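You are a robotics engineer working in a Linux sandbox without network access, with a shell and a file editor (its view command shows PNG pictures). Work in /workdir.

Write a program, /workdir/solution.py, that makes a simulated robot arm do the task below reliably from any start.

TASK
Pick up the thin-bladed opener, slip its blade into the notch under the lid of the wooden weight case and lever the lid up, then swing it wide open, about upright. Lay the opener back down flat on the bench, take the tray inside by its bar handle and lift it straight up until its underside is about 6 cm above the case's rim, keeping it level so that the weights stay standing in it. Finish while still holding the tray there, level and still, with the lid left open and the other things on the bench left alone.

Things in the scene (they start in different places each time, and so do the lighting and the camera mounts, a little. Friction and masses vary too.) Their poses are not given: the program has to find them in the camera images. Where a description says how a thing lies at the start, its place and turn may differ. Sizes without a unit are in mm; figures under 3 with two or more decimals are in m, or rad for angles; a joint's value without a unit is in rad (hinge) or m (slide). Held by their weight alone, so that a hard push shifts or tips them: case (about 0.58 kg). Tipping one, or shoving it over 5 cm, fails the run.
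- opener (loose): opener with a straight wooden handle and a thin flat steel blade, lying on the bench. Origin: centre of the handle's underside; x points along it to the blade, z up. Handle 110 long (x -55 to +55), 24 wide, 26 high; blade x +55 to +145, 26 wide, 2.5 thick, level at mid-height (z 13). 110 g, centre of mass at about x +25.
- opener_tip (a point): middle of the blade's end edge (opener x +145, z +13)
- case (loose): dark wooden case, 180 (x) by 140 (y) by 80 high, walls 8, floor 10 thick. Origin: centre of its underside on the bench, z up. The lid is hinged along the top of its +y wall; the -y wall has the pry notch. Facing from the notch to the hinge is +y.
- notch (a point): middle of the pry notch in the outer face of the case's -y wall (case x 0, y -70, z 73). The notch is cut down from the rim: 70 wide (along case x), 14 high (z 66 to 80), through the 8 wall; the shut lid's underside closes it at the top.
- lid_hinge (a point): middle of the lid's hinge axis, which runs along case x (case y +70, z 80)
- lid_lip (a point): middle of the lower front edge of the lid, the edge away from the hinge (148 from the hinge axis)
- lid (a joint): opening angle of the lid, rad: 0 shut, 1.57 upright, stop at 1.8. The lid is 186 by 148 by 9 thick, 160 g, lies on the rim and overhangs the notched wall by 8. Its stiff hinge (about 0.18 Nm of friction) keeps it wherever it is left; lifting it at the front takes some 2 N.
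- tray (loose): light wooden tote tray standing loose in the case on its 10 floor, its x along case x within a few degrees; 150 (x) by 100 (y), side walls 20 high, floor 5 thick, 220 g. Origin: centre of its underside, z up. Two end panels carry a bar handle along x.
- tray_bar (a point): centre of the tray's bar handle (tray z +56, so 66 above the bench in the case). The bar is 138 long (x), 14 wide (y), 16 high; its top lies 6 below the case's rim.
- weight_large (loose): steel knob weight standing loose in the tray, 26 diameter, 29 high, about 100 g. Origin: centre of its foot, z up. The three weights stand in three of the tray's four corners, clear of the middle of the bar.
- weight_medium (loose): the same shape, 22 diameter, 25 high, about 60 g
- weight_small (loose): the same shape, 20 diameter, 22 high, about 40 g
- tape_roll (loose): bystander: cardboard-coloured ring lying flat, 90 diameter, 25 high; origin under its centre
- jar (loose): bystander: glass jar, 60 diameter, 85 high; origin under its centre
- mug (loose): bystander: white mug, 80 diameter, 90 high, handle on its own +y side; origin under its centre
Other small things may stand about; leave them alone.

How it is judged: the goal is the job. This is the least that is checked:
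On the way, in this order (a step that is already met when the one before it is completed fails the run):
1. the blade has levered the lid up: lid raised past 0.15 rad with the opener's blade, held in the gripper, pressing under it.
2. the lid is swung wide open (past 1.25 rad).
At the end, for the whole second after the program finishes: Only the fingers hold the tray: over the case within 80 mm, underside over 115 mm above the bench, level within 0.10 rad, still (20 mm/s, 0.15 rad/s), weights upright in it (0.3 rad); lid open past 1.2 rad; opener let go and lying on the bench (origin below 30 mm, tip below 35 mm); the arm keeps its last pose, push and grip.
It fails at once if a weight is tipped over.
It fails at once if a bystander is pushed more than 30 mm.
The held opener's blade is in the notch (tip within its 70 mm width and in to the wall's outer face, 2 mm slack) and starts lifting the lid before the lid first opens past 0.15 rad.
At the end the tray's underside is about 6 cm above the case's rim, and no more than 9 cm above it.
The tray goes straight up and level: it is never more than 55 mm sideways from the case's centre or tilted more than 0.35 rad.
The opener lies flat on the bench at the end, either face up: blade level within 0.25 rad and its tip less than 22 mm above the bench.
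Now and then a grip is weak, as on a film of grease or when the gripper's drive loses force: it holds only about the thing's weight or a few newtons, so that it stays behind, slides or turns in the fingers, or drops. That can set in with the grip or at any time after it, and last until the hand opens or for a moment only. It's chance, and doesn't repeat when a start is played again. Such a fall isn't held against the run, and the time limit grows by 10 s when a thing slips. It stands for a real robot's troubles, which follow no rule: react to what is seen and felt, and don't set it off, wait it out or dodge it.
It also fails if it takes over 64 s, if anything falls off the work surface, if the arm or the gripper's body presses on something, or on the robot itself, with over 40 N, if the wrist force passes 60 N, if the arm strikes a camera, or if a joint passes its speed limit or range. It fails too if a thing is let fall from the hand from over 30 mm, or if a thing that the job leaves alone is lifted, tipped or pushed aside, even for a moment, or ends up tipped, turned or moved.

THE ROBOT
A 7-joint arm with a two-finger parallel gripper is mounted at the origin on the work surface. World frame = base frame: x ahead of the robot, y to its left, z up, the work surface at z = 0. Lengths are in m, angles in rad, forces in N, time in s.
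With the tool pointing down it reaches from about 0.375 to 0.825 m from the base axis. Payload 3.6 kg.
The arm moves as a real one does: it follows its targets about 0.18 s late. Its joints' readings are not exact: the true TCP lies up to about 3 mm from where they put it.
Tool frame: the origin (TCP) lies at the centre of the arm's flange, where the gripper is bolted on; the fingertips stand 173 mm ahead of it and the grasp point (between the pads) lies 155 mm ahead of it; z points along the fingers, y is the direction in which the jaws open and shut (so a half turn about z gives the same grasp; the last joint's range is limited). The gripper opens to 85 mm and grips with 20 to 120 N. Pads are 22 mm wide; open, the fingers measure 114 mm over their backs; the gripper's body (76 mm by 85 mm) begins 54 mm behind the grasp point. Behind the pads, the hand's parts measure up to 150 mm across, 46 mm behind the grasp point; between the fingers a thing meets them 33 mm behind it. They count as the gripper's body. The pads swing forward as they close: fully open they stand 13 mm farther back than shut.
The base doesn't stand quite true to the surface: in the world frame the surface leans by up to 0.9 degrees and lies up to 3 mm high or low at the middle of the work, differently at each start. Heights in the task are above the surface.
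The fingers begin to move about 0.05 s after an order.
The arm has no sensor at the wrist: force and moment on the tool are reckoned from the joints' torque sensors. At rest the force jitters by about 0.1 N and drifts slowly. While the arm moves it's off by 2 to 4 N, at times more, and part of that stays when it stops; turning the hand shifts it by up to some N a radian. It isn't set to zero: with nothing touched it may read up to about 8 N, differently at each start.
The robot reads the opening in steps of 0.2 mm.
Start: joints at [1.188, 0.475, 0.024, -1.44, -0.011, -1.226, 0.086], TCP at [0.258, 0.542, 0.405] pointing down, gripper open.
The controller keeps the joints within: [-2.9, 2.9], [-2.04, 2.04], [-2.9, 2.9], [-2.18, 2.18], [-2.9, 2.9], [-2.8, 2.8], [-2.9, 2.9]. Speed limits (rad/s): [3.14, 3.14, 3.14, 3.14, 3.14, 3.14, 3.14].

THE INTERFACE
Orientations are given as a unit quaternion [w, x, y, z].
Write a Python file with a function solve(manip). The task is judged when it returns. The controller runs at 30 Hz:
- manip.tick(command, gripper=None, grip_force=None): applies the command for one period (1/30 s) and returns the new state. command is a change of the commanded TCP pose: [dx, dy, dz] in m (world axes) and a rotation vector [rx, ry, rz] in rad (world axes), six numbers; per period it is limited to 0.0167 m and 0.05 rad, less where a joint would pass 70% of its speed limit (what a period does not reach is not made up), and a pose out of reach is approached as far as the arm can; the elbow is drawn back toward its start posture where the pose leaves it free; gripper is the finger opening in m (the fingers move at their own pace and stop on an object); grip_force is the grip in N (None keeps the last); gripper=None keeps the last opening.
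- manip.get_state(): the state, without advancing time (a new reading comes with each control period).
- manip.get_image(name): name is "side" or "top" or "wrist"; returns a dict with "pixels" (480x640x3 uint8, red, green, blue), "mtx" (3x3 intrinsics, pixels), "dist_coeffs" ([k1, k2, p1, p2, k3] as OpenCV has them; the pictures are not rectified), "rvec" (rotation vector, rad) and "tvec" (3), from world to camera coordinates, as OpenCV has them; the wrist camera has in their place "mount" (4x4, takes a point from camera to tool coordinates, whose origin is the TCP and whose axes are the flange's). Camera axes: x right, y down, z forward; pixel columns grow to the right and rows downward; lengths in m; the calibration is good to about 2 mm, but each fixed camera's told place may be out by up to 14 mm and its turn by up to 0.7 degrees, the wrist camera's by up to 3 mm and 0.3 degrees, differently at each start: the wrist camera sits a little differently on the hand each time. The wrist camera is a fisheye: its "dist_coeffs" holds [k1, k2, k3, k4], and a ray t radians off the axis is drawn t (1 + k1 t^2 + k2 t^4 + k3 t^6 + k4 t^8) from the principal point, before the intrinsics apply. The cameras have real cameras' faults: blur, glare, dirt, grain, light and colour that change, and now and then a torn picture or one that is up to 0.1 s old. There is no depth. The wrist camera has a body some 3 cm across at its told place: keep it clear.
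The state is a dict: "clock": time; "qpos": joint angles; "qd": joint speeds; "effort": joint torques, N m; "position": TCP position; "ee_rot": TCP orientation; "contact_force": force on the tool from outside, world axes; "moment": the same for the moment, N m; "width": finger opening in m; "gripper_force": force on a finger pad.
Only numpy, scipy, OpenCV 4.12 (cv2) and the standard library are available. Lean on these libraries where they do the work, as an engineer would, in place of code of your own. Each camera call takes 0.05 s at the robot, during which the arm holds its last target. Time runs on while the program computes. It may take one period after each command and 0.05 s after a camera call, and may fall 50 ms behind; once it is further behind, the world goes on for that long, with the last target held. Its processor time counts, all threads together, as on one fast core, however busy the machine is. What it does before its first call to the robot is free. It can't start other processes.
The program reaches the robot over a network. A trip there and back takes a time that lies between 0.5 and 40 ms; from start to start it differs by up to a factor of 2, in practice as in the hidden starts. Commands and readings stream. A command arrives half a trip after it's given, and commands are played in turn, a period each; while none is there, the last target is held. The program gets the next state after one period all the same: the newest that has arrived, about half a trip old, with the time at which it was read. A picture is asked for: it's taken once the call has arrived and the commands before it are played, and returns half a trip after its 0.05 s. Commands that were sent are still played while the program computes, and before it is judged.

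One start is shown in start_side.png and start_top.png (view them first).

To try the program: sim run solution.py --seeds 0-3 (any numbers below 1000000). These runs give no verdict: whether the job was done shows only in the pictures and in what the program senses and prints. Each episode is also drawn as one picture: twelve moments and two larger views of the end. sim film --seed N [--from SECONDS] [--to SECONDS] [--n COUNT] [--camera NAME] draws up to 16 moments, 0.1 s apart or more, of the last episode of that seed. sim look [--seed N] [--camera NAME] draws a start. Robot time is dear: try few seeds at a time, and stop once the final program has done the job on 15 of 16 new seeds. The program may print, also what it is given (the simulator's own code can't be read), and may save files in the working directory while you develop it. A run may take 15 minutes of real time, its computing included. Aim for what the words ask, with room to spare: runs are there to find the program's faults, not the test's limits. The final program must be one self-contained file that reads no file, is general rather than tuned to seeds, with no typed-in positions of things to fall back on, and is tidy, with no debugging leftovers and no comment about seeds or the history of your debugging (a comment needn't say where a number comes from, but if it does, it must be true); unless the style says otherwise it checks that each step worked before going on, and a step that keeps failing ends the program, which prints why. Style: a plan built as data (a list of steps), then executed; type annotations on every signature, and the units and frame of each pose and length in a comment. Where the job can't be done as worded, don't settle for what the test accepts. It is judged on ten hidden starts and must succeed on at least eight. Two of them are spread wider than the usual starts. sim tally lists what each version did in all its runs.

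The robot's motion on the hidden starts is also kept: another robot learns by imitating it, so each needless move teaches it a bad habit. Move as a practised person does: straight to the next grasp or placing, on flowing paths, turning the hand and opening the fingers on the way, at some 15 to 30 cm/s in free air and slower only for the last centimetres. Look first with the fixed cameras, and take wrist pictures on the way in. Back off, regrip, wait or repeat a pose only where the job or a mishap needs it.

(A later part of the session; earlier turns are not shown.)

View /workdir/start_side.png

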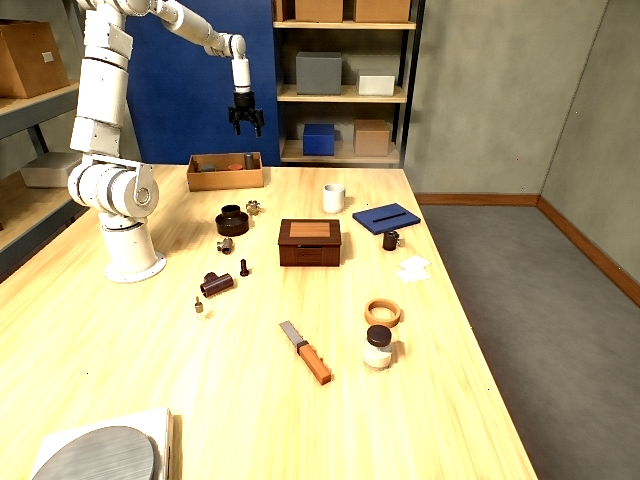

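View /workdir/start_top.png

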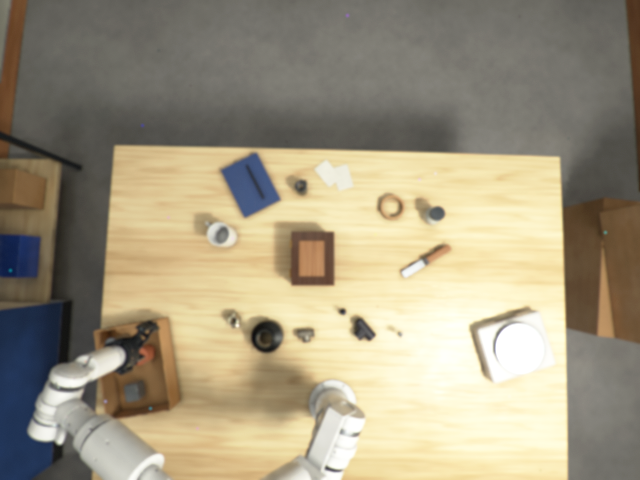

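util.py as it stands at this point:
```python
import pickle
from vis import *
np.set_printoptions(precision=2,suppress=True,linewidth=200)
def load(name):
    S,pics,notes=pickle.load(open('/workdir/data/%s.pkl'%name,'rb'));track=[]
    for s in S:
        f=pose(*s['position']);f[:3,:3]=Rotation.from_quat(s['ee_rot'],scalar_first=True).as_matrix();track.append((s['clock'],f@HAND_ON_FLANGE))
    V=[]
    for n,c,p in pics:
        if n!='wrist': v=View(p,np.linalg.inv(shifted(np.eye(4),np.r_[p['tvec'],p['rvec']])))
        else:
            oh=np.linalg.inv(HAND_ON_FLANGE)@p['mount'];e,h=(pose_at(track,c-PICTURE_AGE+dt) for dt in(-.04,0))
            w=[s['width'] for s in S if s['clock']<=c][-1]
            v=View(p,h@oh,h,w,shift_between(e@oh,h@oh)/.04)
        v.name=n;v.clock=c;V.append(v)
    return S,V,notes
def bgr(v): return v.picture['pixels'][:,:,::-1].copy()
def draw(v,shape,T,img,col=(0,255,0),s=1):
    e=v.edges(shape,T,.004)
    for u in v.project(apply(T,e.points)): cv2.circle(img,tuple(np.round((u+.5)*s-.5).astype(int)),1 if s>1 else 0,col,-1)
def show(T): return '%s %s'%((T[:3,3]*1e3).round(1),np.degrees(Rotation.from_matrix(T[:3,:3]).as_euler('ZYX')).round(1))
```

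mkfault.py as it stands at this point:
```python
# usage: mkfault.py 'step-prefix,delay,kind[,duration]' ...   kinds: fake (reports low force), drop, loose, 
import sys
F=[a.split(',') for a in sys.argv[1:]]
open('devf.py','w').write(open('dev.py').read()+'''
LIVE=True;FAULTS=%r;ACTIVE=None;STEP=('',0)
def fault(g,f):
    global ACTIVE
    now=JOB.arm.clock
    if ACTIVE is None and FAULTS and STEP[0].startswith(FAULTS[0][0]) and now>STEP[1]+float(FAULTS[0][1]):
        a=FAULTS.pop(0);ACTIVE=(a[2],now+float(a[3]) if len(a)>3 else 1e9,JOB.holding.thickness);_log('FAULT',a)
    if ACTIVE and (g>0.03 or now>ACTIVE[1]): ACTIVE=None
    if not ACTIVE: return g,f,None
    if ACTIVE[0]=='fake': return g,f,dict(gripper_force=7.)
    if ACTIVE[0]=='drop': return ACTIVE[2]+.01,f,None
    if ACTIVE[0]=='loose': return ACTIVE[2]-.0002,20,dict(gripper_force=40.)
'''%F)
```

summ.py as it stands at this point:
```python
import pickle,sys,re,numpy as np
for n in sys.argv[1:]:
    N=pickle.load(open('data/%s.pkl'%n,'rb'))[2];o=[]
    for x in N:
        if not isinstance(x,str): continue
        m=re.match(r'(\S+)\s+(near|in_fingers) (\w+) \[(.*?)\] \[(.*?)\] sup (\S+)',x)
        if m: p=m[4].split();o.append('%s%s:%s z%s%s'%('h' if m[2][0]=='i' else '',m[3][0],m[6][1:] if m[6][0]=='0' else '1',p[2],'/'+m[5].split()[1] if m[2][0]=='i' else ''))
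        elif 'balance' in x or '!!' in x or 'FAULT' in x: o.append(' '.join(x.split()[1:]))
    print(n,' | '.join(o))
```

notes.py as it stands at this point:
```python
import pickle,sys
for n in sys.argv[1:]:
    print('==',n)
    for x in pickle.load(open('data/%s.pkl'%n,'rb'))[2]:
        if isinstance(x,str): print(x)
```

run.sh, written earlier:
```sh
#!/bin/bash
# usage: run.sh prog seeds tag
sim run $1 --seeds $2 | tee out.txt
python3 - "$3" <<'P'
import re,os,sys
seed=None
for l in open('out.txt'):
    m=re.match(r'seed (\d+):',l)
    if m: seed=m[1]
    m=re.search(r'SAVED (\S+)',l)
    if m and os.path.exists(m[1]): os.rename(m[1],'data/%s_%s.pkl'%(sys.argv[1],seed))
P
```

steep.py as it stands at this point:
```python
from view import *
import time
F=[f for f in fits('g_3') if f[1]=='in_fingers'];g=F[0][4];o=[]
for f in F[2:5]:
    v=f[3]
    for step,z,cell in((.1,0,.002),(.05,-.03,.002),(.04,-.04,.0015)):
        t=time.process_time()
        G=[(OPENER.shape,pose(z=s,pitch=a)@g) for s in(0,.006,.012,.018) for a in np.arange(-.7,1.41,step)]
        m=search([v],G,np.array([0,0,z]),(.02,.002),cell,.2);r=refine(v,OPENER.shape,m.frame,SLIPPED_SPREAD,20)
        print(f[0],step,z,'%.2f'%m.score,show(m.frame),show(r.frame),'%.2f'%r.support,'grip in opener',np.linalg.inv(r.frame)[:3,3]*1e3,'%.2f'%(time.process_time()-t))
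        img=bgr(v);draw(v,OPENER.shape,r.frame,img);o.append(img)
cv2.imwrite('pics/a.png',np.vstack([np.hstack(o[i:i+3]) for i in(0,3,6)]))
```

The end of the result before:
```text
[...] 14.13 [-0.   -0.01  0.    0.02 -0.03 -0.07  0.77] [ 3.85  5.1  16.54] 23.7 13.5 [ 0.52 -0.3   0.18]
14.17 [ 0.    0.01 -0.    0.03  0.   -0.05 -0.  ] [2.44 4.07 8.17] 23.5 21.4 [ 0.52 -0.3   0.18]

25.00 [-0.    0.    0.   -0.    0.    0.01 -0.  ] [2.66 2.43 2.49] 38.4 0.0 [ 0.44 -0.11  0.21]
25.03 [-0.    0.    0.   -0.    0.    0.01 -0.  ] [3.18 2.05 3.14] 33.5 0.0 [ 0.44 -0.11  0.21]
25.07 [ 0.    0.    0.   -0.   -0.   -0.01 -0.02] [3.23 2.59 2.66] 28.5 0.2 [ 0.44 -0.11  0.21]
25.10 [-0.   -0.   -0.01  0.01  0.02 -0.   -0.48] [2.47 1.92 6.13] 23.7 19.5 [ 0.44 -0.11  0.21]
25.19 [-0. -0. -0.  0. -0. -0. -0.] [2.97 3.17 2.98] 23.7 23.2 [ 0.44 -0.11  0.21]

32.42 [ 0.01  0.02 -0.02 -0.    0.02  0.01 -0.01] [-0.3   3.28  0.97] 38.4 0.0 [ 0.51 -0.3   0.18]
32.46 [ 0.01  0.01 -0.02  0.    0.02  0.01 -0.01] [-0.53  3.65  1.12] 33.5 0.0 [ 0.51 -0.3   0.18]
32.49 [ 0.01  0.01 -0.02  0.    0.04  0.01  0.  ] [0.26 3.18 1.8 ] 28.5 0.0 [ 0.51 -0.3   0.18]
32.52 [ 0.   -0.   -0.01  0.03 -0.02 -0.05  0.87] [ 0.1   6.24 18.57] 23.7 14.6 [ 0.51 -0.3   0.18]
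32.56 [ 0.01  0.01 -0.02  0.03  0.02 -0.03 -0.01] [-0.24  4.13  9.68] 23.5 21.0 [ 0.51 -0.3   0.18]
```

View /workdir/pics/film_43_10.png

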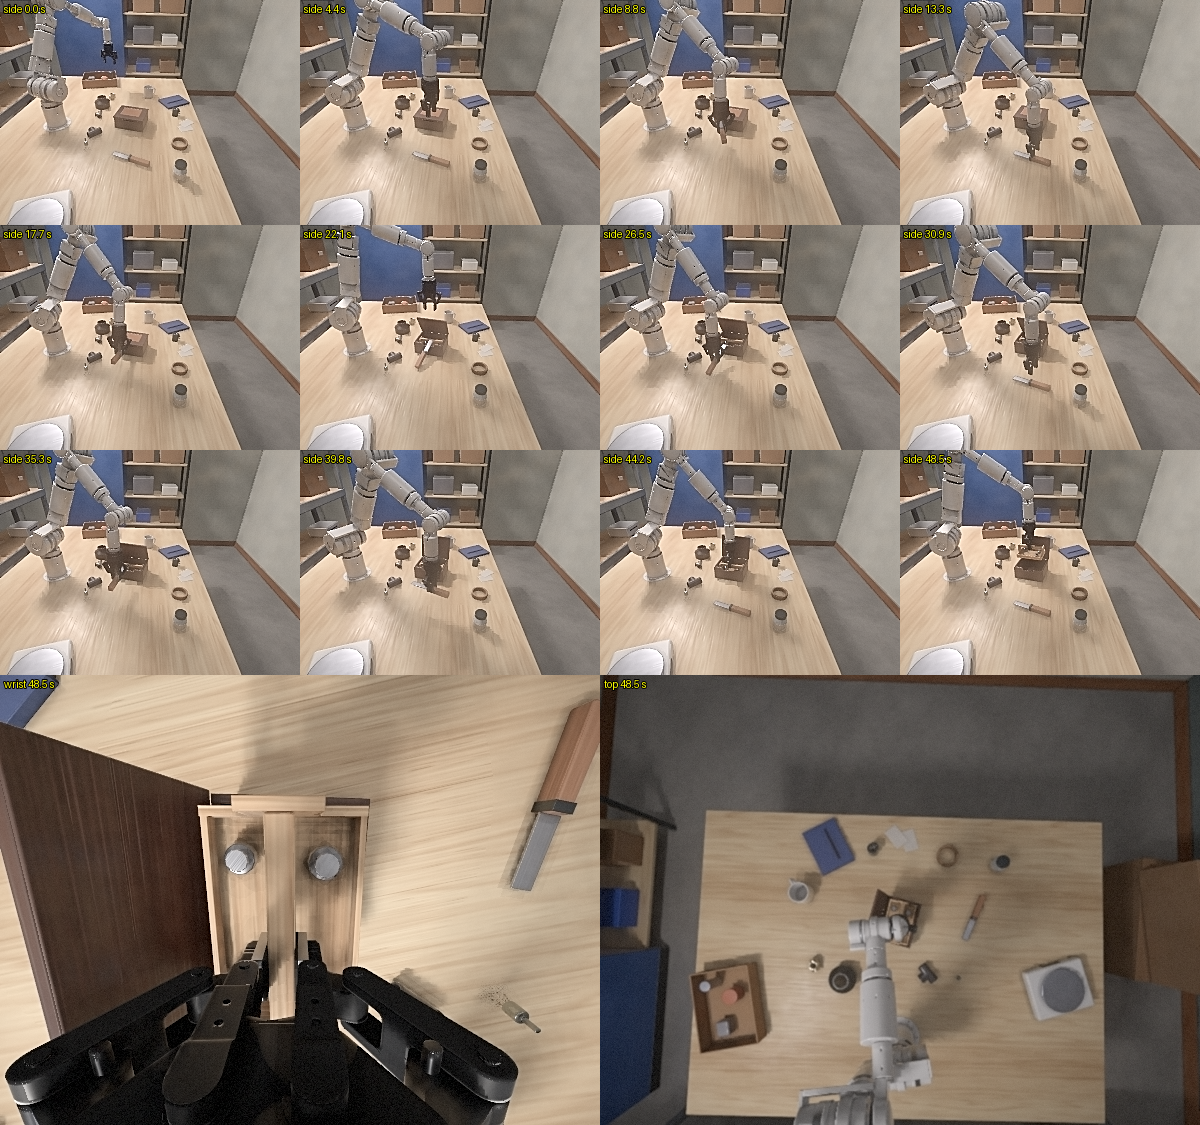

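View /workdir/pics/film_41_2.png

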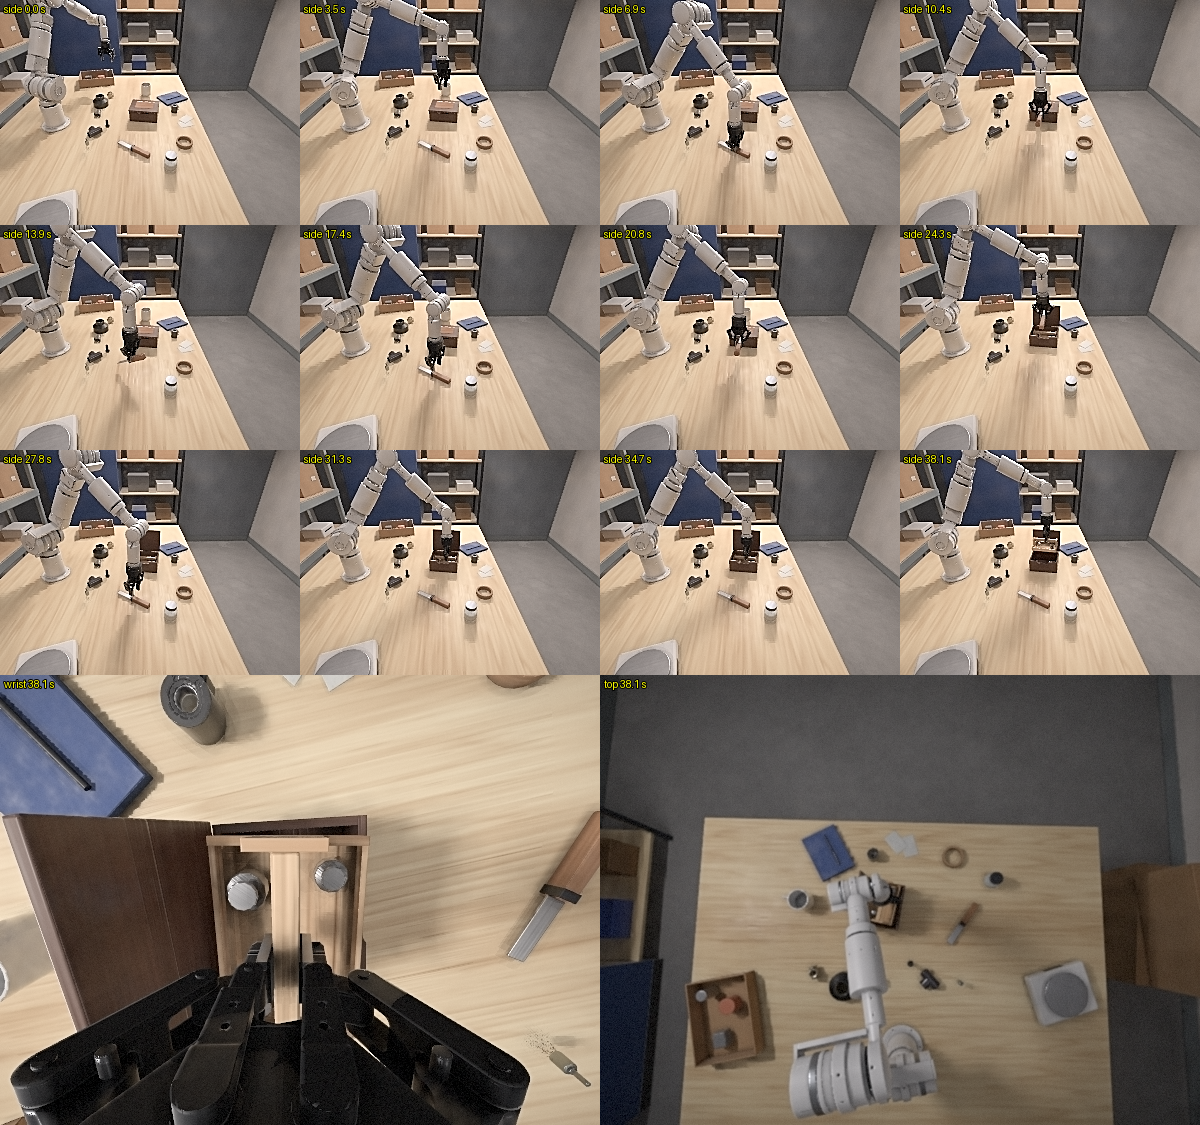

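```bash
cd /workdir; cat > prof.py <<'E'
from util import *
import sys
S,V,N=load(sys.argv[1]);t=np.array([s['clock'] for s in S]);k=np.r_[True,np.diff(t)>1e-6];t=t[k]
P=np.array([s['position']+Rotation.from_quat(s['ee_rot'],scalar_first=True).apply([0,0,.155]) for s in S])[k];F=np.array([s['contact_force'] for s in S])[k]
sp=np.linalg.norm(np.gradient(P,t,axis=0),axis=1);W=1800;img=np.full((760,W,3),255,np.uint8);X=(t/t[-1]*(W-20)+10)
def line(y,y0,sc,c): cv2.polylines(img,[np.c_[X,y0-y*sc].astype(np.int32)],False,c,1,cv2.LINE_AA)
for y in(0,.1,.2,.3): line(0*t+y,330,900,(220,)*3)
line(sp,330,900,(0,0,0));line(P[:,2],330,900,(255,100,0))
for y in(-10,0,10): line(0*t+y,600,10,(220,)*3)
for i,c in enumerate([(0,0,255),(0,160,0),(255,0,0)]): line(F[:,i]-F[0,i],600,10,c)
for v in V: cv2.circle(img,(int(v.clock/t[-1]*(W-20)+10),345),3,(0,0,255),-1)
for i,x in enumerate([x for x in N if isinstance(x,dict)]): u=int(x['t']/t[-1]*(W-20)+10);cv2.line(img,(u,0),(u,760),(200,200,200));cv2.putText(img,x['step'][:14]+' %.1f'%x['t'],(u-150,15+i%3*15),0,.45,(0,0,0))
cv2.imwrite('pics/a.png',img)
E
python3 prof.py g_3; q(){ grep -v 'SAVED\|printed:'; }; python3 mkfault.py 'swing,0.05,loose'; ./run.sh devf.py 3 h | q
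cp dev.py devf.py; cat >> devf.py <<'E'
_merge=merge;_n=[0]
def merge(f):
    _n[0]+=1
    return raised(_merge(f),-.011 if _n[0]==1 else 0)
E
./run.sh devf.py 11 h | q; python3 summ.py h_3 h_11
```

View /workdir/pics/a.png

```text
seed 3: ran (37.77 s, 0.26 s of it while the program computed)
  peaks (forces smoothed over 0.04 s; joint_speed as a share of its limit): {'wrist_N': 14.45, 'joint_speed': 0.36}
    Trouble in 'swing the lid open': the opener has moved in the fingers.
    Done: the lid is open, the opener laid down and the tray held above the case.
    BUZZ 0.14 
seed 3 drawn, picture: /workdir/pics/film_44_3.png
1 run
seed 11: ran (23.32 s, 0.27 s of it while the program computed)
  peaks (forces smoothed over 0.04 s; joint_speed as a share of its limit): {'wrist_N': 13.47, 'joint_speed': 0.45}
    Trouble in 'swing the lid open': the tray is not to be seen, so the lid has not opened.
    Trouble in 'measure the case': the case is not where it was expected.
    Trouble in 'measure the case': the case is not where it was expected.
    Giving up: could not measure the case: the case is not where it was expected.
    BUZZ 0.09 
seed 11 drawn, picture: /workdir/pics/film_45_11.png
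1 run
h_3 c:.99 z-2.8 | c:1 z-1.9 | o:.99 z-7. | o:.97 z-20.3 | ho:1 z25.8/-0.8 | ho:1 z26./-0.8 | FAULT ['swing', '0.05', 'loose'] | ho:1 z14.2/-25.3 | ho:.98 z10.7/-32.5 | !! the opener has moved in the fingers | ho:.55 z-6.2/-5.6 | o:.95 z-5.9 | o:.96 z-6.8 | o:.95 z-5.7 | ho:1 z29.2/-0.3 | ho:1 z29.4/-0.3 | ho:1 z29.7/-0.4 | ho:1 z29.7/-0.3 | ho:1 z29.8/-0.2 | t:.92 z8.8 | o:.95 z-5.8 | t:.96 z8.7 | balance -4.5 | ht:.92 z57.9/1.2 | ht:.94 z58.5/1.
h_11 c:.96 z-4.5 | c:1 z-4.5 | o:.96 z-5.9 | o:.96 z-1.4 | ho:1 z31.3/-1.7 | ho:1 z31.2/-1.7 | ho:1 z31.1/-1.8 | ho:1 z31.2/-1.7 | ho:1 z31.3/-1.6 | t:.32 z-10.3 | c:.56 z-17.8 | ho:1 z31.2/-1.6 | t:.68 z-3.4 | c:.51 z-17.6 | ho:1 z31.2/-1.6 | t:.66 z-3.4 | c:.61 z-17.4 | !! the tray is not to be seen, so the lid has not opened | ho:1 z31.2/-1.7 | o:.95 z-3.8 | c:.51 z-17. | c:.49 z-17.1 | c:.53 z-17.3 | !! the case is not where it was expected | c:.54 z-17.3 | c:.71 z-15.8 | c:.58 z-16. | !! the case is not where it was expected | c:.54 z-16.9 | c:.54 z-15.3 | c:.37 z-14.5 | !! the case is not where it was expected
```

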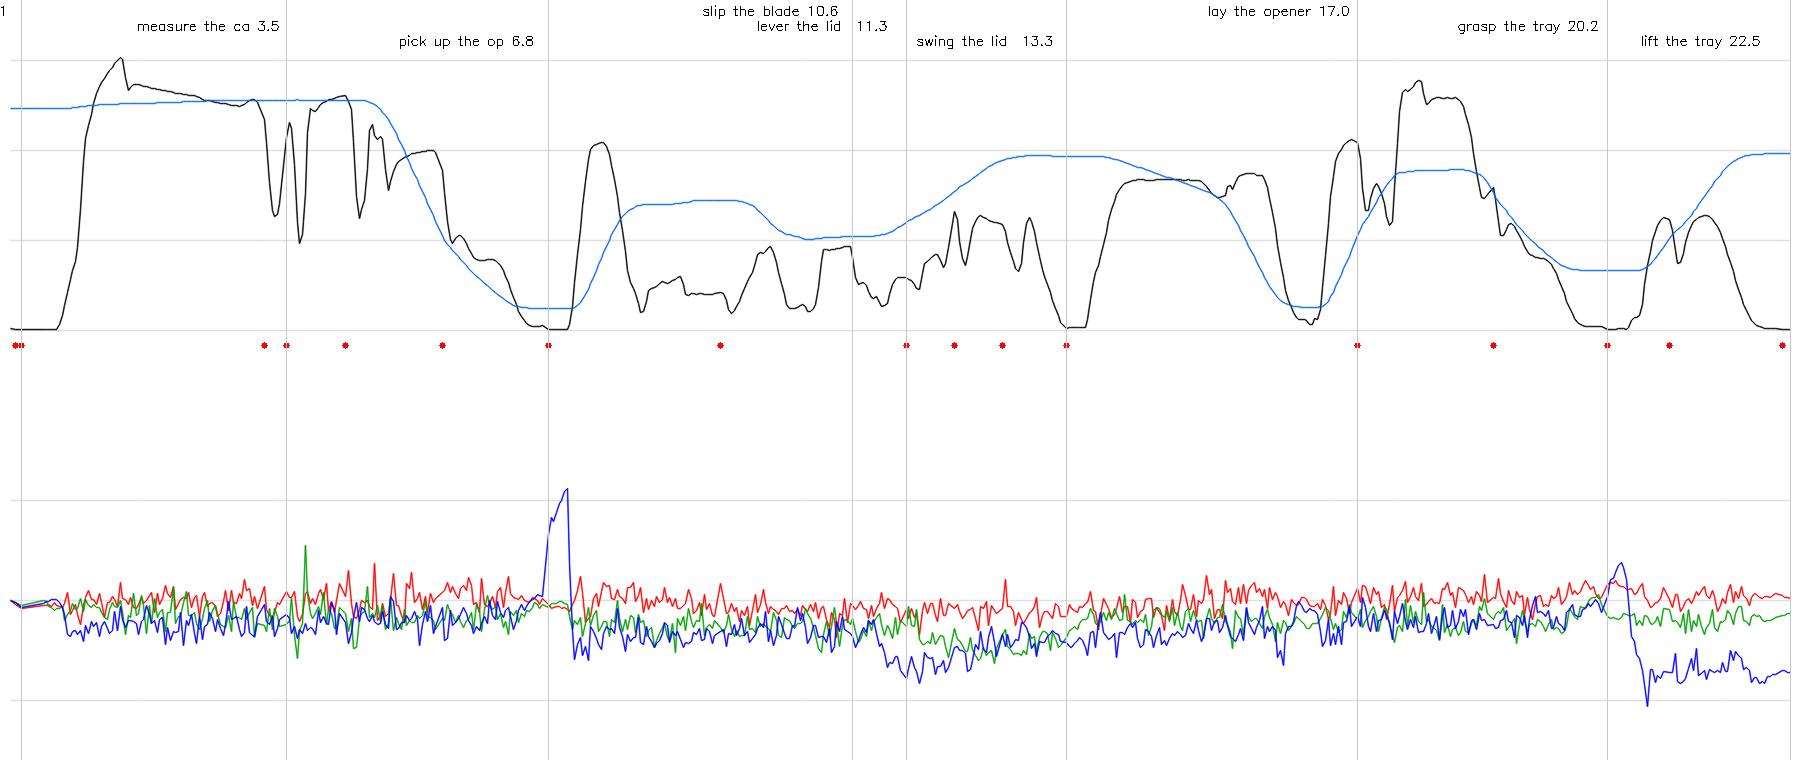

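```bash
cd /workdir && cat src/0_head.py src/a_vision.py
```

```bash
cd /workdir && cat src/b_arm.py
```

```bash
cd /workdir && cat src/c_job.py
```

```bash
cd /workdir && python3 notes.py h_11 | head -80; ls pics | tail -20; sim tally | tail -30
```

```text
"""Pry a weight case open with a thin-bladed opener and lift out the tray inside.

The fixed cameras give rough places, the wrist camera exact ones on the way in; both work by
matching the edges of a box model. PLAN, at the end of the file, lists the steps.

Units: metres, radians, seconds and newtons throughout.
Frames (a Pose is a 4x4 matrix that takes points from the named frame to its parent, by default the world):
  world   the robot's base: x ahead, y left, z up
  hand    the flange's axes (z along the fingers, y across the jaws, camera on the +x side), at the grasp point
  opener  centre of the handle's underside, x toward the blade, z up
  case    centre of its underside, y from the notch to the hinge, z up
  tray    centre of its underside, x along the bar, z up
"""
from __future__ import annotations

from bisect import bisect
from collections import Counter, deque
from collections.abc import Callable, Iterator, Sequence
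from dataclasses import dataclass, field, replace
from enum import IntEnum
from functools import cached_property
from itertools import combinations, product
from typing import Any, NamedTuple

import cv2
import numpy as np
from scipy.interpolate import PchipInterpolator
from scipy.ndimage import gaussian_filter1d, maximum_filter
from scipy.optimize import lsq_linear
from scipy.spatial.transform import Rotation

Array = np.ndarray
Pose = np.ndarray

# The robot.
PERIOD = 1 / 30  # s
LAG = 0.21  # s from a command to the reading that shows it
HAND_ON_FLANGE = np.array([[1, 0, 0, 0], [0, 1, 0, 0], [0, 0, 1, 0.155], [0, 0, 0, 1.0]])  # m, flange frame
WORK_CENTRE = np.array([0.6, 0.0, 0.0])  # m, world: middle of the area that the arm can reach
WORK_REACH = (0.27, 0.55)  # m either way from it, in world x and y
TRAVEL_SPEED = 0.26  # m/s
TURN_RATE = 1.1  # rad/s
FORCE_LIMIT = 32.0  # N on the hand, at which any step is broken off
OPENING = 0.048  # m; narrow enough for the hand to pass the upright lid
CLOSING_GRIP = 20.0  # N; the pads press a thing onto its support as they clamp, so they close gently
CARRYING_GRIP = 40.0  # N; a much harder grip makes the wrist chatter when the blade touches the lid
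WEAK_GRIP = 17.0  # N on a pad, below which the grip has failed
MAX_SLIDE = 0.008  # m, and
MAX_TURN = 0.05  # rad, that a thing may move in the fingers before it is gripped afresh

# The cameras.
PICTURE_AGE = 0.055  # s from a fresh picture to the reading that comes with it
STALE = 0.11  # s by which a picture may be older than that
ROW_TIME = 0.018 / 480  # s between the exposures of two pixel rows
CAMERA_SLACK = 0.025  # m by which the two fixed cameras may disagree about a place
EDGE_FLOOR = 0.008  # least slope of contrast, per half pixel, that counts as an edge
MIN_SCORE = 0.45  # least match score that counts as found
MIN_SUPPORT = 0.72  # least share of a fitted outline that must lie on edges of the picture
# How well a pose is known before a fit: x, y, z (m) and turns about them (rad), in the picture's frame.
LYING_SPREAD = np.array([0.05, 0.05, 0.05, 0.003, 0.003, 0.3])  # world
FALLEN_SPREAD = np.array([0.05, 0.05, 0.05, 0.1, 0.1, 0.3])  # world
HELD_SPREAD = np.array([0.004, 0.004, 0.004, 0.015, 0.01, 0.03])  # hand
SLIPPED_SPREAD = np.array([0.01, 0.004, 0.01, 0.015, 0.2, 0.03])  # hand

# The case and the way its lid is opened (case frame, m; lid angles in rad).
HINGE_Y = 0.070
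RIM_Z = 0.080
NOTCH_Z = 0.073
FLOOR_Z = 0.010
STANDOFF_Y = -0.112  # where the tip starts to go in, clear of the lid's lip
PRY_RADIUS = 0.122  # from the hinge to where the tip presses on the lid
NOTCH_ANGLE = float(np.arcsin((NOTCH_Z - RIM_Z) / PRY_RADIUS))  # the tip's angle about the hinge in the notch
LEVERED = 0.45
WIDE_OPEN = 1.70  # a little past upright, to leave room for the hand
BLADE_TILT = 0.175  # rad; tip down going in, which keeps the handle high, and tip up once the lid has risen

# The opener (opener frame, m).
TIP = np.array([0.145, 0.0, 0.013])
UNDERSIDE = np.array([[-0.055, 0.0, 0.0], [0.055, 0.0, 0.0], [0.145, 0.0, 0.0117]])
STEEP_HANG = 1.15  # rad of tip-down turn in the fingers, about where the handle's end fills the camera's view

# Heights (m).
CARRY_CLEARANCE = 0.105  # of the opener's lowest point above the bench: over the case, the jar and the mug
SURVEY_HEIGHT = 0.25  # of the hand, world z, on its way over the case
SEARCH_HEIGHT = 0.29  # of the hand, world z, while it looks for a fallen opener: above the open lid
HOVER_HEIGHT = 0.18  # of the hand above the bench on its way to the tray
TRAY_HEIGHT = RIM_Z + 0.06  # of the tray's underside above the bench at the end

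MAX_FAILURES = 3  # of one step, at which the program gives up


# ---------------------------------------------------------------- geometry

def pose(x: float = 0.0, y: float = 0.0, z: float = 0.0,
         yaw: float = 0.0, pitch: float = 0.0, roll: float = 0.0) -> Pose:
    """Pose from a position (m) and turns about z, then y, then x (rad)."""
    result = np.eye(4)
    result[:3, :3] = Rotation.from_euler("ZYX", [yaw, pitch, roll]).as_matrix()
    result[:3, 3] = x, y, z
    return result


def apply(frame: Pose, points: Array) -> Array:
    """Points given in `frame`, expressed in its parent (m)."""
    return points @ frame[:3, :3].T + frame[:3, 3]


def shifted(frame: Pose, shift: Array) -> Pose:
    """`frame` moved by a shift (m) and turned about its origin by a rotation vector (rad), parent axes."""
    result = frame.copy()
    result[:3, :3] = cv2.Rodrigues(np.array(shift[3:], float))[0] @ frame[:3, :3]
    result[:3, 3] += shift[:3]
    return result


def shift_between(start: Pose, end: Pose) -> Array:
    """The shift that `shifted` needs to take `start` to `end` (m, rad, parent axes)."""
    turn = Rotation.from_matrix(end[:3, :3] @ start[:3, :3].T).as_rotvec()
    return np.r_[end[:3, 3] - start[:3, 3], turn]


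def at_height(frame: Pose, z: float) -> Pose:
    """`frame` moved vertically to height z (m, world)."""
    result = frame.copy()
    result[2, 3] = z
    return result


def raised(frame: Pose, height: float) -> Pose:
    """`frame` moved up by `height` m."""
    return at_height(frame, frame[2, 3] + height)


def heading(frame: Pose) -> float:
    """Direction of the frame's x axis about the parent's z (rad)."""
    return float(np.arctan2(frame[1, 0], frame[0, 0]))


def dip(frame: Pose) -> float:
    """Angle by which the frame's x axis points below the parent's x-y plane (rad)."""
    return float(-np.arcsin(frame[2, 0]))


def pointing_down(position: Array, yaw: float) -> Pose:
    """Hand pose at `position` (m, world), fingers down, with its camera side toward `yaw` (rad)."""
    return pose(*position, yaw, roll=np.pi)


# ---------------------------------------------------------------- how things look

class Contrast(IntEnum):
    """What lies on the inner side of an edge; picks a row of CONTRASTS."""
    DARK_WOOD = 0
    INLAY = 1
    HANDLE = 2
    FERRULE = 3
    STEEL = 4
    LIGHT_WOOD = 5


# Each row weighs (brightness, red over green, green over blue), all logarithms, so that the sum is
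# higher inside the edge than outside. The colour terms tell an edge from a shadow.
CONTRASTS = np.array([[-0.6, 1.0, -1.0], [1.0, 0.0, 1.0], [-0.15, 2.2, -0.3], [-0.7, -1.0, -1.0],
                      [-0.1, -1.0, -1.5], [1.0, -0.3, 0.5]])
CONTRAST_FROM_LOG_RGB = (CONTRASTS @ [[1 / 3, 1 / 3, 1 / 3], [1, -1, 0], [0, 1, -1]]).astype(np.float32)
LOG_LEVEL = np.log(np.arange(256, dtype=np.float32) + 16)


@dataclass(frozen=True)
class Block:
    """A box with rounded edges; opposite corners and radius in m, in the thing's frame."""
    low: tuple[float, float, float]
    high: tuple[float, float, float]
    contrast: Contrast | None = None  # None: it only hides other edges
    radius: float = 0.0

    def entry(self, eye: Array, points: Array) -> Array:
        """Share of the way from eye to each point (m, thing's frame) at which the ray enters; inf if it misses."""
        ray = points - eye + 1e-12
        a, b = (self.low - eye) / ray, (self.high - eye) / ray
        enter, leave = np.minimum(a, b).max(1), np.maximum(a, b).min(1)
        return np.where((enter < leave) & (leave > 0), enter, np.inf)

    def silhouette(self, eye: Array) -> Iterator[tuple[Array, Array, Array]]:
        """Start, end and outward direction of each outline edge seen from eye (m, thing's frame)."""
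        core = np.array([self.low, self.high]) + [[self.radius], [-self.radius]]
        facing = [eye < core[0], eye > core[1]]
        for k, a, b in product(range(3), (0, 1), (0, 1)):
            i, j = (k + 1) % 3, (k + 2) % 3
            if facing[a][i] != facing[b][j]:
                ends, outward = core.copy(), np.zeros(3)
                ends[:, i], ends[:, j] = core[a, i], core[b, j]
                outward[i], outward[j] = ends[0, j] - eye[j], eye[i] - ends[0, i]
                outward *= np.sign(outward[i] * (a - 0.5) + outward[j] * (b - 0.5)) / np.linalg.norm(outward)
                yield *(ends + self.radius * outward), outward


@dataclass(frozen=True)
class Marking:
    """A colour boundary on a surface; ends (m) and outward direction in the thing's frame."""
    start: tuple[float, float, float]
    end: tuple[float, float, float]
    outward: tuple[float, float, float]
    contrast: Contrast


@dataclass(frozen=True)
class Shape:
    blocks: tuple[Block, ...]
    markings: tuple[Marking, ...] = ()


class Edges(NamedTuple):
    """Samples along a thing's visible edges: points (m) and unit directions, in the thing's frame."""
    points: Array
    along: Array
    outward: Array
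    contrast: Array
    line: Array  # which straight edge each sample belongs to


def visible_edges(shape: Shape, eye: Array, spacing: float) -> Edges:
    """The edges seen from eye (m, thing's frame), sampled every `spacing` m."""
    lines = [(*edge, block.contrast, index) for index, block in enumerate(shape.blocks)
             if block.contrast is not None for edge in block.silhouette(eye)]
    lines += [(m.start, m.end, m.outward, m.contrast, -1) for m in shape.markings]
    start, end, outward, contrast, owner = (np.array(column) for column in zip(*lines))
    length = np.linalg.norm(end - start, axis=1)
    counts = np.round(length / spacing).astype(int)
    line = np.repeat(np.arange(len(lines)), counts)
    share = np.concatenate([(np.arange(n) + 0.5) / max(n, 1) for n in counts])
    points = start[line] + share[:, None] * (end - start)[line]
    keep = np.ones(len(points), bool)
    for index, block in enumerate(shape.blocks):
        entry = block.entry(eye, points + 0.0005 * outward[line])
        keep &= np.where(owner[line] < 0, entry > 0.985, np.isinf(entry) | (owner[line] == index))
    line = line[keep]
    return Edges(points[keep], (end - start)[line] / length[line, None], outward[line].astype(float),
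                 contrast[line], line)


# Opener frame, m: handle, ferrule and blade.
OPENER_SHAPE = Shape(
    blocks=(Block((-0.055, -0.0117, 0.0), (0.043, 0.0117, 0.026), Contrast.HANDLE, 0.002),
            Block((0.043, -0.0127, 0.0), (0.055, 0.0127, 0.0265), Contrast.FERRULE, 0.001),
            Block((0.055, -0.013, 0.01175), (0.145, 0.013, 0.01425), Contrast.STEEL)),
    markings=(Marking((0.0427, -0.01, 0.0262), (0.0427, 0.01, 0.0262), (-1, 0, 0), Contrast.FERRULE),))


# Tray frame, m: the base, the two end panels, and the top edges of the bar.
TRAY_SHAPE = Shape(
    blocks=(Block((-0.075, -0.05, 0.0), (0.075, 0.05, 0.02), Contrast.LIGHT_WOOD),
            Block((-0.075, -0.0216, 0.02), (-0.069, 0.0216, 0.064), Contrast.LIGHT_WOOD),
            Block((0.069, -0.0216, 0.02), (0.075, 0.0216, 0.064), Contrast.LIGHT_WOOD)),
    markings=tuple(Marking((-0.067, side * 0.0066, 0.0635), (0.067, side * 0.0066, 0.0635), (0, side, 0),
                           Contrast.LIGHT_WOOD) for side in (-1, 1)))


def case_shape(walls: Contrast | None = Contrast.DARK_WOOD) -> Shape:
    """The case (its own frame, m) with its lid shut; with `walls` None only the lid's edges are drawn."""
    corners = [(x, y, 0.0892) for x, y in ((-0.06, -0.0425), (0.06, -0.0425), (0.06, 0.0425), (-0.06, 0.0425))]
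    sides = ((0, -1, 0), (1, 0, 0), (0, 1, 0), (-1, 0, 0))
    return Shape((Block((-0.0925, -0.0774, RIM_Z), (0.0925, 0.0694, 0.089), Contrast.DARK_WOOD, 0.002),
                  Block((-0.0895, -0.0695, 0.0), (0.0895, 0.0695, RIM_Z), walls, 0.001)),
                 tuple(Marking(corners[i], corners[(i + 1) % 4], sides[i], Contrast.INLAY) for i in range(4)))


NOTCHED_WALL = (Block((-0.09, -0.07, 0.0), (0.09, -0.062, RIM_Z)),)  # case frame, m


def gripper_blocks(width: float) -> tuple[Block, ...]:
    """What the gripper hides from its own camera at an opening of `width` m (hand frame, m)."""
    gap, tip = width / 2 - 0.001, 0.02 - 1.8 * width ** 2
    blocks = [Block((-0.039, -0.025, -0.08), (0.019, 0.025, -0.064))]
    for side in (-1, 1):
        for depth, inner, outer, end in ((0.013, gap, gap + 0.018, tip), (0.021, gap, 0.08, tip - 0.044)):
            y = sorted((side * inner, side * outer))
            blocks.append(Block((-depth, y[0], -0.08), (depth, y[1], end)))
    return tuple(blocks)


# ---------------------------------------------------------------- finding things in pictures

@dataclass
class View:
    """One picture with its camera. Poses are in the frame the picture is measured in (world or hand)."""
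    picture: dict[str, Any]
    camera: Pose
    hand: Pose | None = None  # for the wrist camera only
    width: float = 0.0  # finger opening, m
    drift: Array = field(default_factory=lambda: np.zeros(6))  # the camera's velocity (m/s, rad/s)
    hidden: tuple[tuple[tuple[Block, ...], Pose], ...] = ()  # things to overlook, each with its pose

    def drift_at(self, points: Array) -> Array:
        """Velocity (m/s) that points (m) would have if they moved with the camera."""
        return self.drift[:3] + np.cross(self.drift[3:], points - self.camera[:3, 3])

    def in_hand(self) -> View:
        """This wrist picture, measured in the hand frame."""
        return View(self.picture, np.linalg.inv(self.hand) @ self.camera, np.eye(4), self.width)

    def project(self, points: Array) -> Array:
        """Pixel positions of points (m)."""
        to_camera = np.linalg.inv(self.camera)
        local = apply(to_camera, points)
        row_time = ROW_TIME * self.picture["mtx"][1, 1] * local[:, 1:2] / np.linalg.norm(local, axis=1, keepdims=True)
        local = apply(to_camera, points - row_time * self.drift_at(points))[None]
        lens = cv2 if self.hand is None else cv2.fisheye
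        pixels = lens.projectPoints(local, np.zeros(3), np.zeros(3), self.picture["mtx"], self.picture["dist_coeffs"])
        return pixels[0].reshape(-1, 2)

    def plane_map(self, grid: Array, size: tuple[int, int]) -> tuple[Array, Array]:
        """Pixel maps for a plane whose cell (column, row) lies at grid @ (column, row, 1) (m)."""
        homography = self.camera[:3, :3].T @ (grid - np.outer(self.camera[:3, 3], [0, 0, 1]))
        lens = cv2 if self.hand is None else cv2.fisheye
        return lens.initUndistortRectifyMap(self.picture["mtx"], self.picture["dist_coeffs"],
                                            np.linalg.inv(homography), np.eye(3), size, cv2.CV_32FC1)

    @cached_property
    def clear(self) -> Array:
        """Mask of the pixels that show neither the gripper nor a hidden thing."""
        mask = np.zeros(self.picture["pixels"].shape[:2], np.uint8)
        mask[4:-4, 4:-4] = 1
        gripper = () if self.hand is None else ((gripper_blocks(self.width), self.hand),)
        for blocks, frame in gripper + self.hidden:
            for block in blocks:
                corners = apply(frame, np.array(list(product(*zip(block.low, block.high)))))
                cv2.fillConvexPoly(mask, cv2.convexHull(self.project(corners).astype(np.int32)), 0)
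        return mask

    def without(self, blocks: tuple[Block, ...], frame: Pose) -> View:
        """This picture, less the pixels covered by the blocks of a thing at `frame`."""
        return replace(self, hidden=self.hidden + ((blocks, frame),))

    def edges(self, shape: Shape, frame: Pose, spacing: float) -> Edges:
        """Edges of a thing at `frame` that face this camera, `spacing` m apart."""
        return visible_edges(shape, apply(np.linalg.inv(frame), self.camera[:3, 3]), spacing)


def match_map(view: View, guesses: Sequence[tuple[Shape, Pose]], centre: Array, reach: tuple[float, float],
              cell: float, least_seen: float = 1.0) -> Array:
    """How well each guess's edges match (-1..1) when it is slid in x and y: [guess, y step, x step].

    The picture is laid out on the level plane through `centre` in cells of `cell` m; the slides go
    up to `reach` m either way. Hidden edges count against a guess only while less than the share
    `least_seen` of them is in view."""
    eye = view.camera[:3, 3]

    def on_plane(points: Array) -> Array:
        share = (centre[2] - eye[2]) / (points[:, 2:] - eye[2])
        return (eye + share * (points - eye) - centre)[:, :2] / cell

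    outlines = []
    for shape, frame in guesses:
        edges = view.edges(shape, frame, 3 * cell)
        spots, ahead, outside = (on_plane(apply(frame, edges.points + 0.001 * step))
                                 for step in (0.0, edges.along, edges.outward))
        outlines.append((np.round(spots).astype(int), edge_normals(spots, ahead, outside), edges.contrast))
    steps = np.round(np.array(reach) / cell).astype(int)
    margin = np.max([np.abs(spots).max(0) for spots, _, _ in outlines], axis=0)
    half = steps + margin
    grid = np.array([[cell, 0, centre[0] - half[0] * cell], [0, cell, centre[1] - half[1] * cell], [0, 0, centre[2]]])
    maps = view.plane_map(grid, tuple(2 * half + 1))
    cell_pixels = cell * view.picture["mtx"][0, 0] / np.linalg.norm(eye - centre)
    plane = cv2.remap(cv2.GaussianBlur(view.picture["pixels"], (0, 0), 0.4 * cell_pixels), *maps, cv2.INTER_LINEAR)
    clear = cv2.erode(cv2.remap(view.clear, *maps, cv2.INTER_NEAREST), np.ones((3, 3), np.uint8))
    levels = cv2.GaussianBlur(LOG_LEVEL[plane], (0, 0), 0.7)
    slopes = np.array([[cv2.Sobel(layer, -1, 1, 0), cv2.Sobel(layer, -1, 0, 1)]
                       for layer in cv2.split(cv2.transform(levels, CONTRAST_FROM_LOG_RGB))])
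    strength = np.linalg.norm(slopes, axis=1, keepdims=True)
    floor = 2 * np.median(strength[:, 0, ::3, ::3], axis=(1, 2)) + 0.15
    slopes *= clear / (strength + floor[:, None, None, None])
    slid_slopes = np.lib.stride_tricks.sliding_window_view(slopes, tuple(2 * steps[::-1] + 1), axis=(2, 3))
    slid_clear = np.lib.stride_tricks.sliding_window_view(clear, tuple(2 * steps[::-1] + 1))
    scores = []
    for spots, normals, contrast in outlines:
        columns, rows = (spots + margin).T
        seen = np.maximum(slid_clear[rows, columns].sum(0, dtype=np.float32), least_seen * len(spots))
        scores.append(np.tensordot(-normals.astype(np.float32), slid_slopes[contrast, :, rows, columns]) / seen)
    return np.array(scores)


def edge_normals(spots: Array, ahead: Array, outside: Array) -> Array:
    """Outward unit normals of drawn edges, from each spot and its neighbours along and outside the edge."""
    normals = (ahead - spots)[:, ::-1] * [1, -1]
    normals *= np.sign(np.sum(normals * (outside - spots), axis=1, keepdims=True))
    return normals / (np.linalg.norm(normals, axis=1, keepdims=True) + 1e-12)


class Match(NamedTuple):
    frame: Pose  # in the picture's frame, m
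    score: float  # -1..1


def search(views: Sequence[View], guesses: Sequence[tuple[Shape, Pose]], centre: Array,
           reach: tuple[float, float], cell: float, least_seen: float = 1.0) -> Match:
    """The best guess and place over all views, which may disagree by CAMERA_SLACK; arguments as in match_map."""
    maps = [match_map(view, guesses, centre, reach, cell, least_seen) for view in views]
    slack = round(CAMERA_SLACK / cell) if len(views) > 1 else 0
    loose = [maximum_filter(scores, (1, 2 * slack + 1, 2 * slack + 1)) for scores in maps]
    total = (sum(loose) + maps[0]) / (len(views) + 1)
    index, row, column = np.unravel_index(np.argmax(total), total.shape)
    slide = (np.array([column, row]) - np.array(total.shape[:0:-1]) // 2) * cell
    return Match(pose(*slide) @ guesses[index][1], float(total[index, row, column]))


def turned(shape: Shape, frame: Pose, span: float, step: float) -> list[tuple[Shape, Pose]]:
    """Guesses: `frame` turned about the vertical by up to `span` rad either way, `step` rad apart."""
    return [(shape, shifted(frame, np.array([0, 0, 0, 0, 0, yaw]))) for yaw in np.arange(-span, span + 1e-6, step)]


class Fit(NamedTuple):
    frame: Pose  # in the picture's frame, m
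    support: float  # share of the edge samples in view that lie on an edge of the picture
    view: View


class Found(NamedTuple):
    """What a picture shows across each edge sample."""
    pixels: Array  # where the edge lies
    normals: Array  # outward, in the picture
    strength: Array  # slope of the contrast, per half pixel
    brighter: Array  # 1 where the inner side is much the brighter, -1 where the outer is
    in_view: Array


def find_edges(view: View, edges: Edges, frame: Pose, reach: int) -> Found:
    """Look up to `reach` pixels across each edge sample of a thing at `frame`."""
    spots, ahead, outside = np.split(view.project(apply(frame, np.vstack(
        [edges.points + 0.001 * step for step in (0.0, edges.along, edges.outward)]))), 3)
    normals = edge_normals(spots, ahead, outside)
    across, along = np.arange(-reach - 2, reach + 2.1, 0.5), np.arange(-3, 4)  # pixels
    grid = (spots[:, None, None] + along[:, None, None] * normals[:, None, None, ::-1] * [1, -1]
            + across[:, None] * normals[:, None, None]).astype(np.float32).reshape(len(spots), -1, 2)
    colours = cv2.remap(view.picture["pixels"], grid, None, cv2.INTER_LINEAR)
    levels = LOG_LEVEL[colours].reshape(len(spots), len(along), -1, 3).mean(1)
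    slope = -gaussian_filter1d(np.einsum("nkc,nc->nk", levels, CONTRAST_FROM_LOG_RGB[edges.contrast]), 2.0, order=1)
    nearness = 1 - 0.5 * (across / reach) ** 2
    near = np.argmax((slope * nearness)[:, 3:-3], axis=1)[:, None] + np.arange(7)
    heights = np.take_along_axis(slope, near, 1)
    weights = np.clip(heights - 0.5 * heights.max(1, keepdims=True), 1e-9, None)
    offset = np.sum(weights * across[near], axis=1) / weights.sum(1)
    brighter = np.tanh((levels[:, :3] - levels[:, -3:]).mean((1, 2)) / 0.6)
    return Found(spots + offset[:, None] * normals, normals, heights[:, 3], brighter,
                 cv2.remap(view.clear, grid, None, cv2.INTER_NEAREST).all(1))


def refine(view: View, shape: Shape, start: Pose, spread: Array, reach: int = 8) -> Fit:
    """Fit a thing's pose to the picture's edges from `start`, first looking `reach` pixels either way.

    The fit is drawn toward `start` as far as `spread` (m, rad, as in `shifted`) says it is known.
    Glare and motion blur shift edges toward their dark side; how far each does is fitted as well,
    and so is a small offset of each straight edge, for bevels and shadows."""
    frame = start
    for pixels in (reach, 5, 4):
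        edges = view.edges(shape, frame, 0.004)
        found = find_edges(view, edges, frame, pixels)
        used = found.in_view & (found.strength > EDGE_FLOOR)
        if used.sum() < 10:
            return Fit(start, 0.0, view)
        points, normals = apply(frame, edges.points[used]), found.normals[used]
        spots, *nudged = np.split(view.project(np.vstack([points, *(points + 1e-4 * np.eye(3)[:, None])])), 4)
        gaps = np.sum((found.pixels[used] - spots) * normals, axis=1)  # pixels
        slopes = np.sum((np.array(nudged) - spots) * normals, axis=2).T / 1e-4  # pixels per m
        smear = np.abs(np.sum(slopes * view.drift_at(points), axis=1))  # pixels per s
        scale = np.linalg.norm(slopes, axis=1)  # pixels per m
        lines = edges.line[used, None] == np.unique(edges.line[used])
        # Every unknown is counted in multiples of how well it is known beforehand.
        rigid = np.column_stack([slopes, np.cross(points - frame[:3, 3], slopes)]) * spread
        bleed = found.brighter[used, None] * np.column_stack([np.full_like(smear, 0.5), 0.004 * smear])
        offsets = lines * np.sqrt(0.3 ** 2 + (0.0002 * scale) ** 2 + (0.004 * smear) ** 2)[:, None]
        jacobian = np.hstack([rigid, bleed, offsets])
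        prior = np.eye(jacobian.shape[1])
        pull = prior[:, :6] @ (shift_between(frame, start) / spread)
        misfit = gaps
        for outlier in np.geomspace(pixels, 0.8, 6):  # reweighted least squares, ever stricter
            weights = 1 / np.hypot(1, misfit / outlier)
            solved = np.linalg.lstsq(np.vstack([jacobian * weights[:, None], prior]), np.r_[gaps * weights, pull])[0]
            misfit = gaps - jacobian @ solved
        frame = shifted(frame, solved[:6] * spread)
    misfit += offsets @ (solved[8:] - np.clip(solved[8:], -2, 2))
    return Fit(frame, float(np.sum(np.abs(misfit) < 1.5) / found.in_view.sum()), view)


def merge(fits: Sequence[Fit]) -> Pose:
    """One pose (world) from several fits, allowing for each wrist picture being up to STALE s older than it seems."""
    reference, count = fits[-1].frame, len(fits)
    rows, targets = [np.hstack([np.zeros((count, 6)), np.eye(count) / 0.04])], [np.zeros(count)]
    for index, (frame, support, view) in enumerate(fits):
        error = np.repeat([0.006, 0.04], 3) * np.linalg.norm(view.camera[:3, 3] - frame[:3, 3]) / support ** 2
        row = np.eye(6, 6 + count)
        row[:, 6 + index] = np.r_[view.drift_at(frame[:3, 3]), view.drift[3:]]
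        rows.append(row / error[:, None])
        targets.append(shift_between(reference, frame) / error)
    bounds = np.r_[np.full(6, -np.inf), np.zeros(count)], np.r_[np.full(6, np.inf), np.full(count, STALE)]
    return shifted(reference, lsq_linear(np.vstack(rows), np.concatenate(targets), bounds, "bvls").x[:6])


@dataclass(frozen=True)
class Thing:
    """Something to find, and perhaps to grasp. Lengths in m, in its own frame."""
    name: str
    shape: Shape
    edge_height: float  # about where most of its edges lie
    thickness: float = 0.0  # between the jaws
    grip_point: tuple[float, float, float] = (0.0, 0.0, 0.0)
    landmarks: tuple[tuple[float, float, float], ...] = ()  # on cross edges that show while it is held

    def middle(self, frame: Pose) -> Array:
        """The point at edge height over its origin when it is at `frame` (m, the frame's parent)."""
        return apply(frame, np.array([0.0, 0.0, self.edge_height]))

    def near(self, view: View, guess: Pose, reach: float, span: float, spread: Array = LYING_SPREAD) -> Fit:
        """Find it in a wrist picture within `reach` m and `span` rad of `guess` (world)."""
        found = search([view], turned(self.shape, guess, span, 0.04), self.middle(guess), (reach, reach), 0.0025)
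        return refine(view, self.shape, found.frame, spread)

    def in_fingers(self, view: View, gripped: Pose) -> Fit:
        """Find it between the jaws: where it was gripped (hand frame), or else turned and slid from there."""
        view = view.in_hand()

        def has_moved(fit: Fit) -> bool:
            # Long edges alone can feign a turn; a real slip also shifts the cross edges in the picture.
            before, now = (view.project(apply(frame, np.array(self.landmarks))) for frame in (gripped, fit.frame))
            return bool(np.abs(now - before)[:, 1].max() > 3.0)

        nearby = refine(view, self.shape, gripped, HELD_SPREAD, 12)
        if nearby.support > 0.85 and not has_moved(nearby):
            return nearby
        guesses = [(self.shape, pose(z=sink, pitch=turn) @ gripped)
                   for sink in (0.0, 0.006, 0.012, 0.018) for turn in np.arange(-0.7, 0.71, 0.1)]
        found = search([view], guesses, np.zeros(3), (0.026, 0.002), 0.002, least_seen=0.3)
        slipped = refine(view, self.shape, found.frame, SLIPPED_SPREAD, 12)
        margin = 0.0 if has_moved(nearby) else 0.1
        return slipped if has_moved(slipped) and slipped.support > nearby.support + margin else nearby


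CASE = Thing("case", case_shape(), 0.089)
OPENER = Thing("opener", OPENER_SHAPE, 0.02, 0.024, (0.025, 0.0, 0.031),  # held over its centre of mass
               ((-0.054, 0.0, 0.025), (0.043, 0.0, 0.026)))
TRAY = Thing("tray", TRAY_SHAPE, 0.04, 0.014, (0.0, 0.0, 0.058), ((0.075, 0.0, 0.02),))


def tray_balance(fit: Fit) -> float:
    """Where along the bar the loaded tray balances (m, tray x), from the weights seen at its +x end."""
    # A grid of 1 mm cells over that half of the tray, at the height of the weights' shoulders.
    grid = fit.frame[:3] @ np.array([[0.001, 0, 0], [0, 0.001, -0.044], [0, 0, 0.022], [0, 0, 1]])
    levels = LOG_LEVEL[cv2.remap(fit.view.picture["pixels"], *fit.view.plane_map(grid, (68, 88)), cv2.INTER_LINEAR)]
    warmth = levels[..., 0] - levels[..., 2]
    steel = warmth < 0.4 * np.median(warmth)
    grams = sum(np.interp(corner.sum(), [100, 200, 310, 370, 440], [0, 40, 40, 60, 100]) for corner in np.split(steel, 2))
    # 200 g of weights stand some 47 mm either side of the middle, in a tray of 220 g.
    return float(0.047 * (2 * np.clip(grams, 40, 160) - 200) / 420)
```

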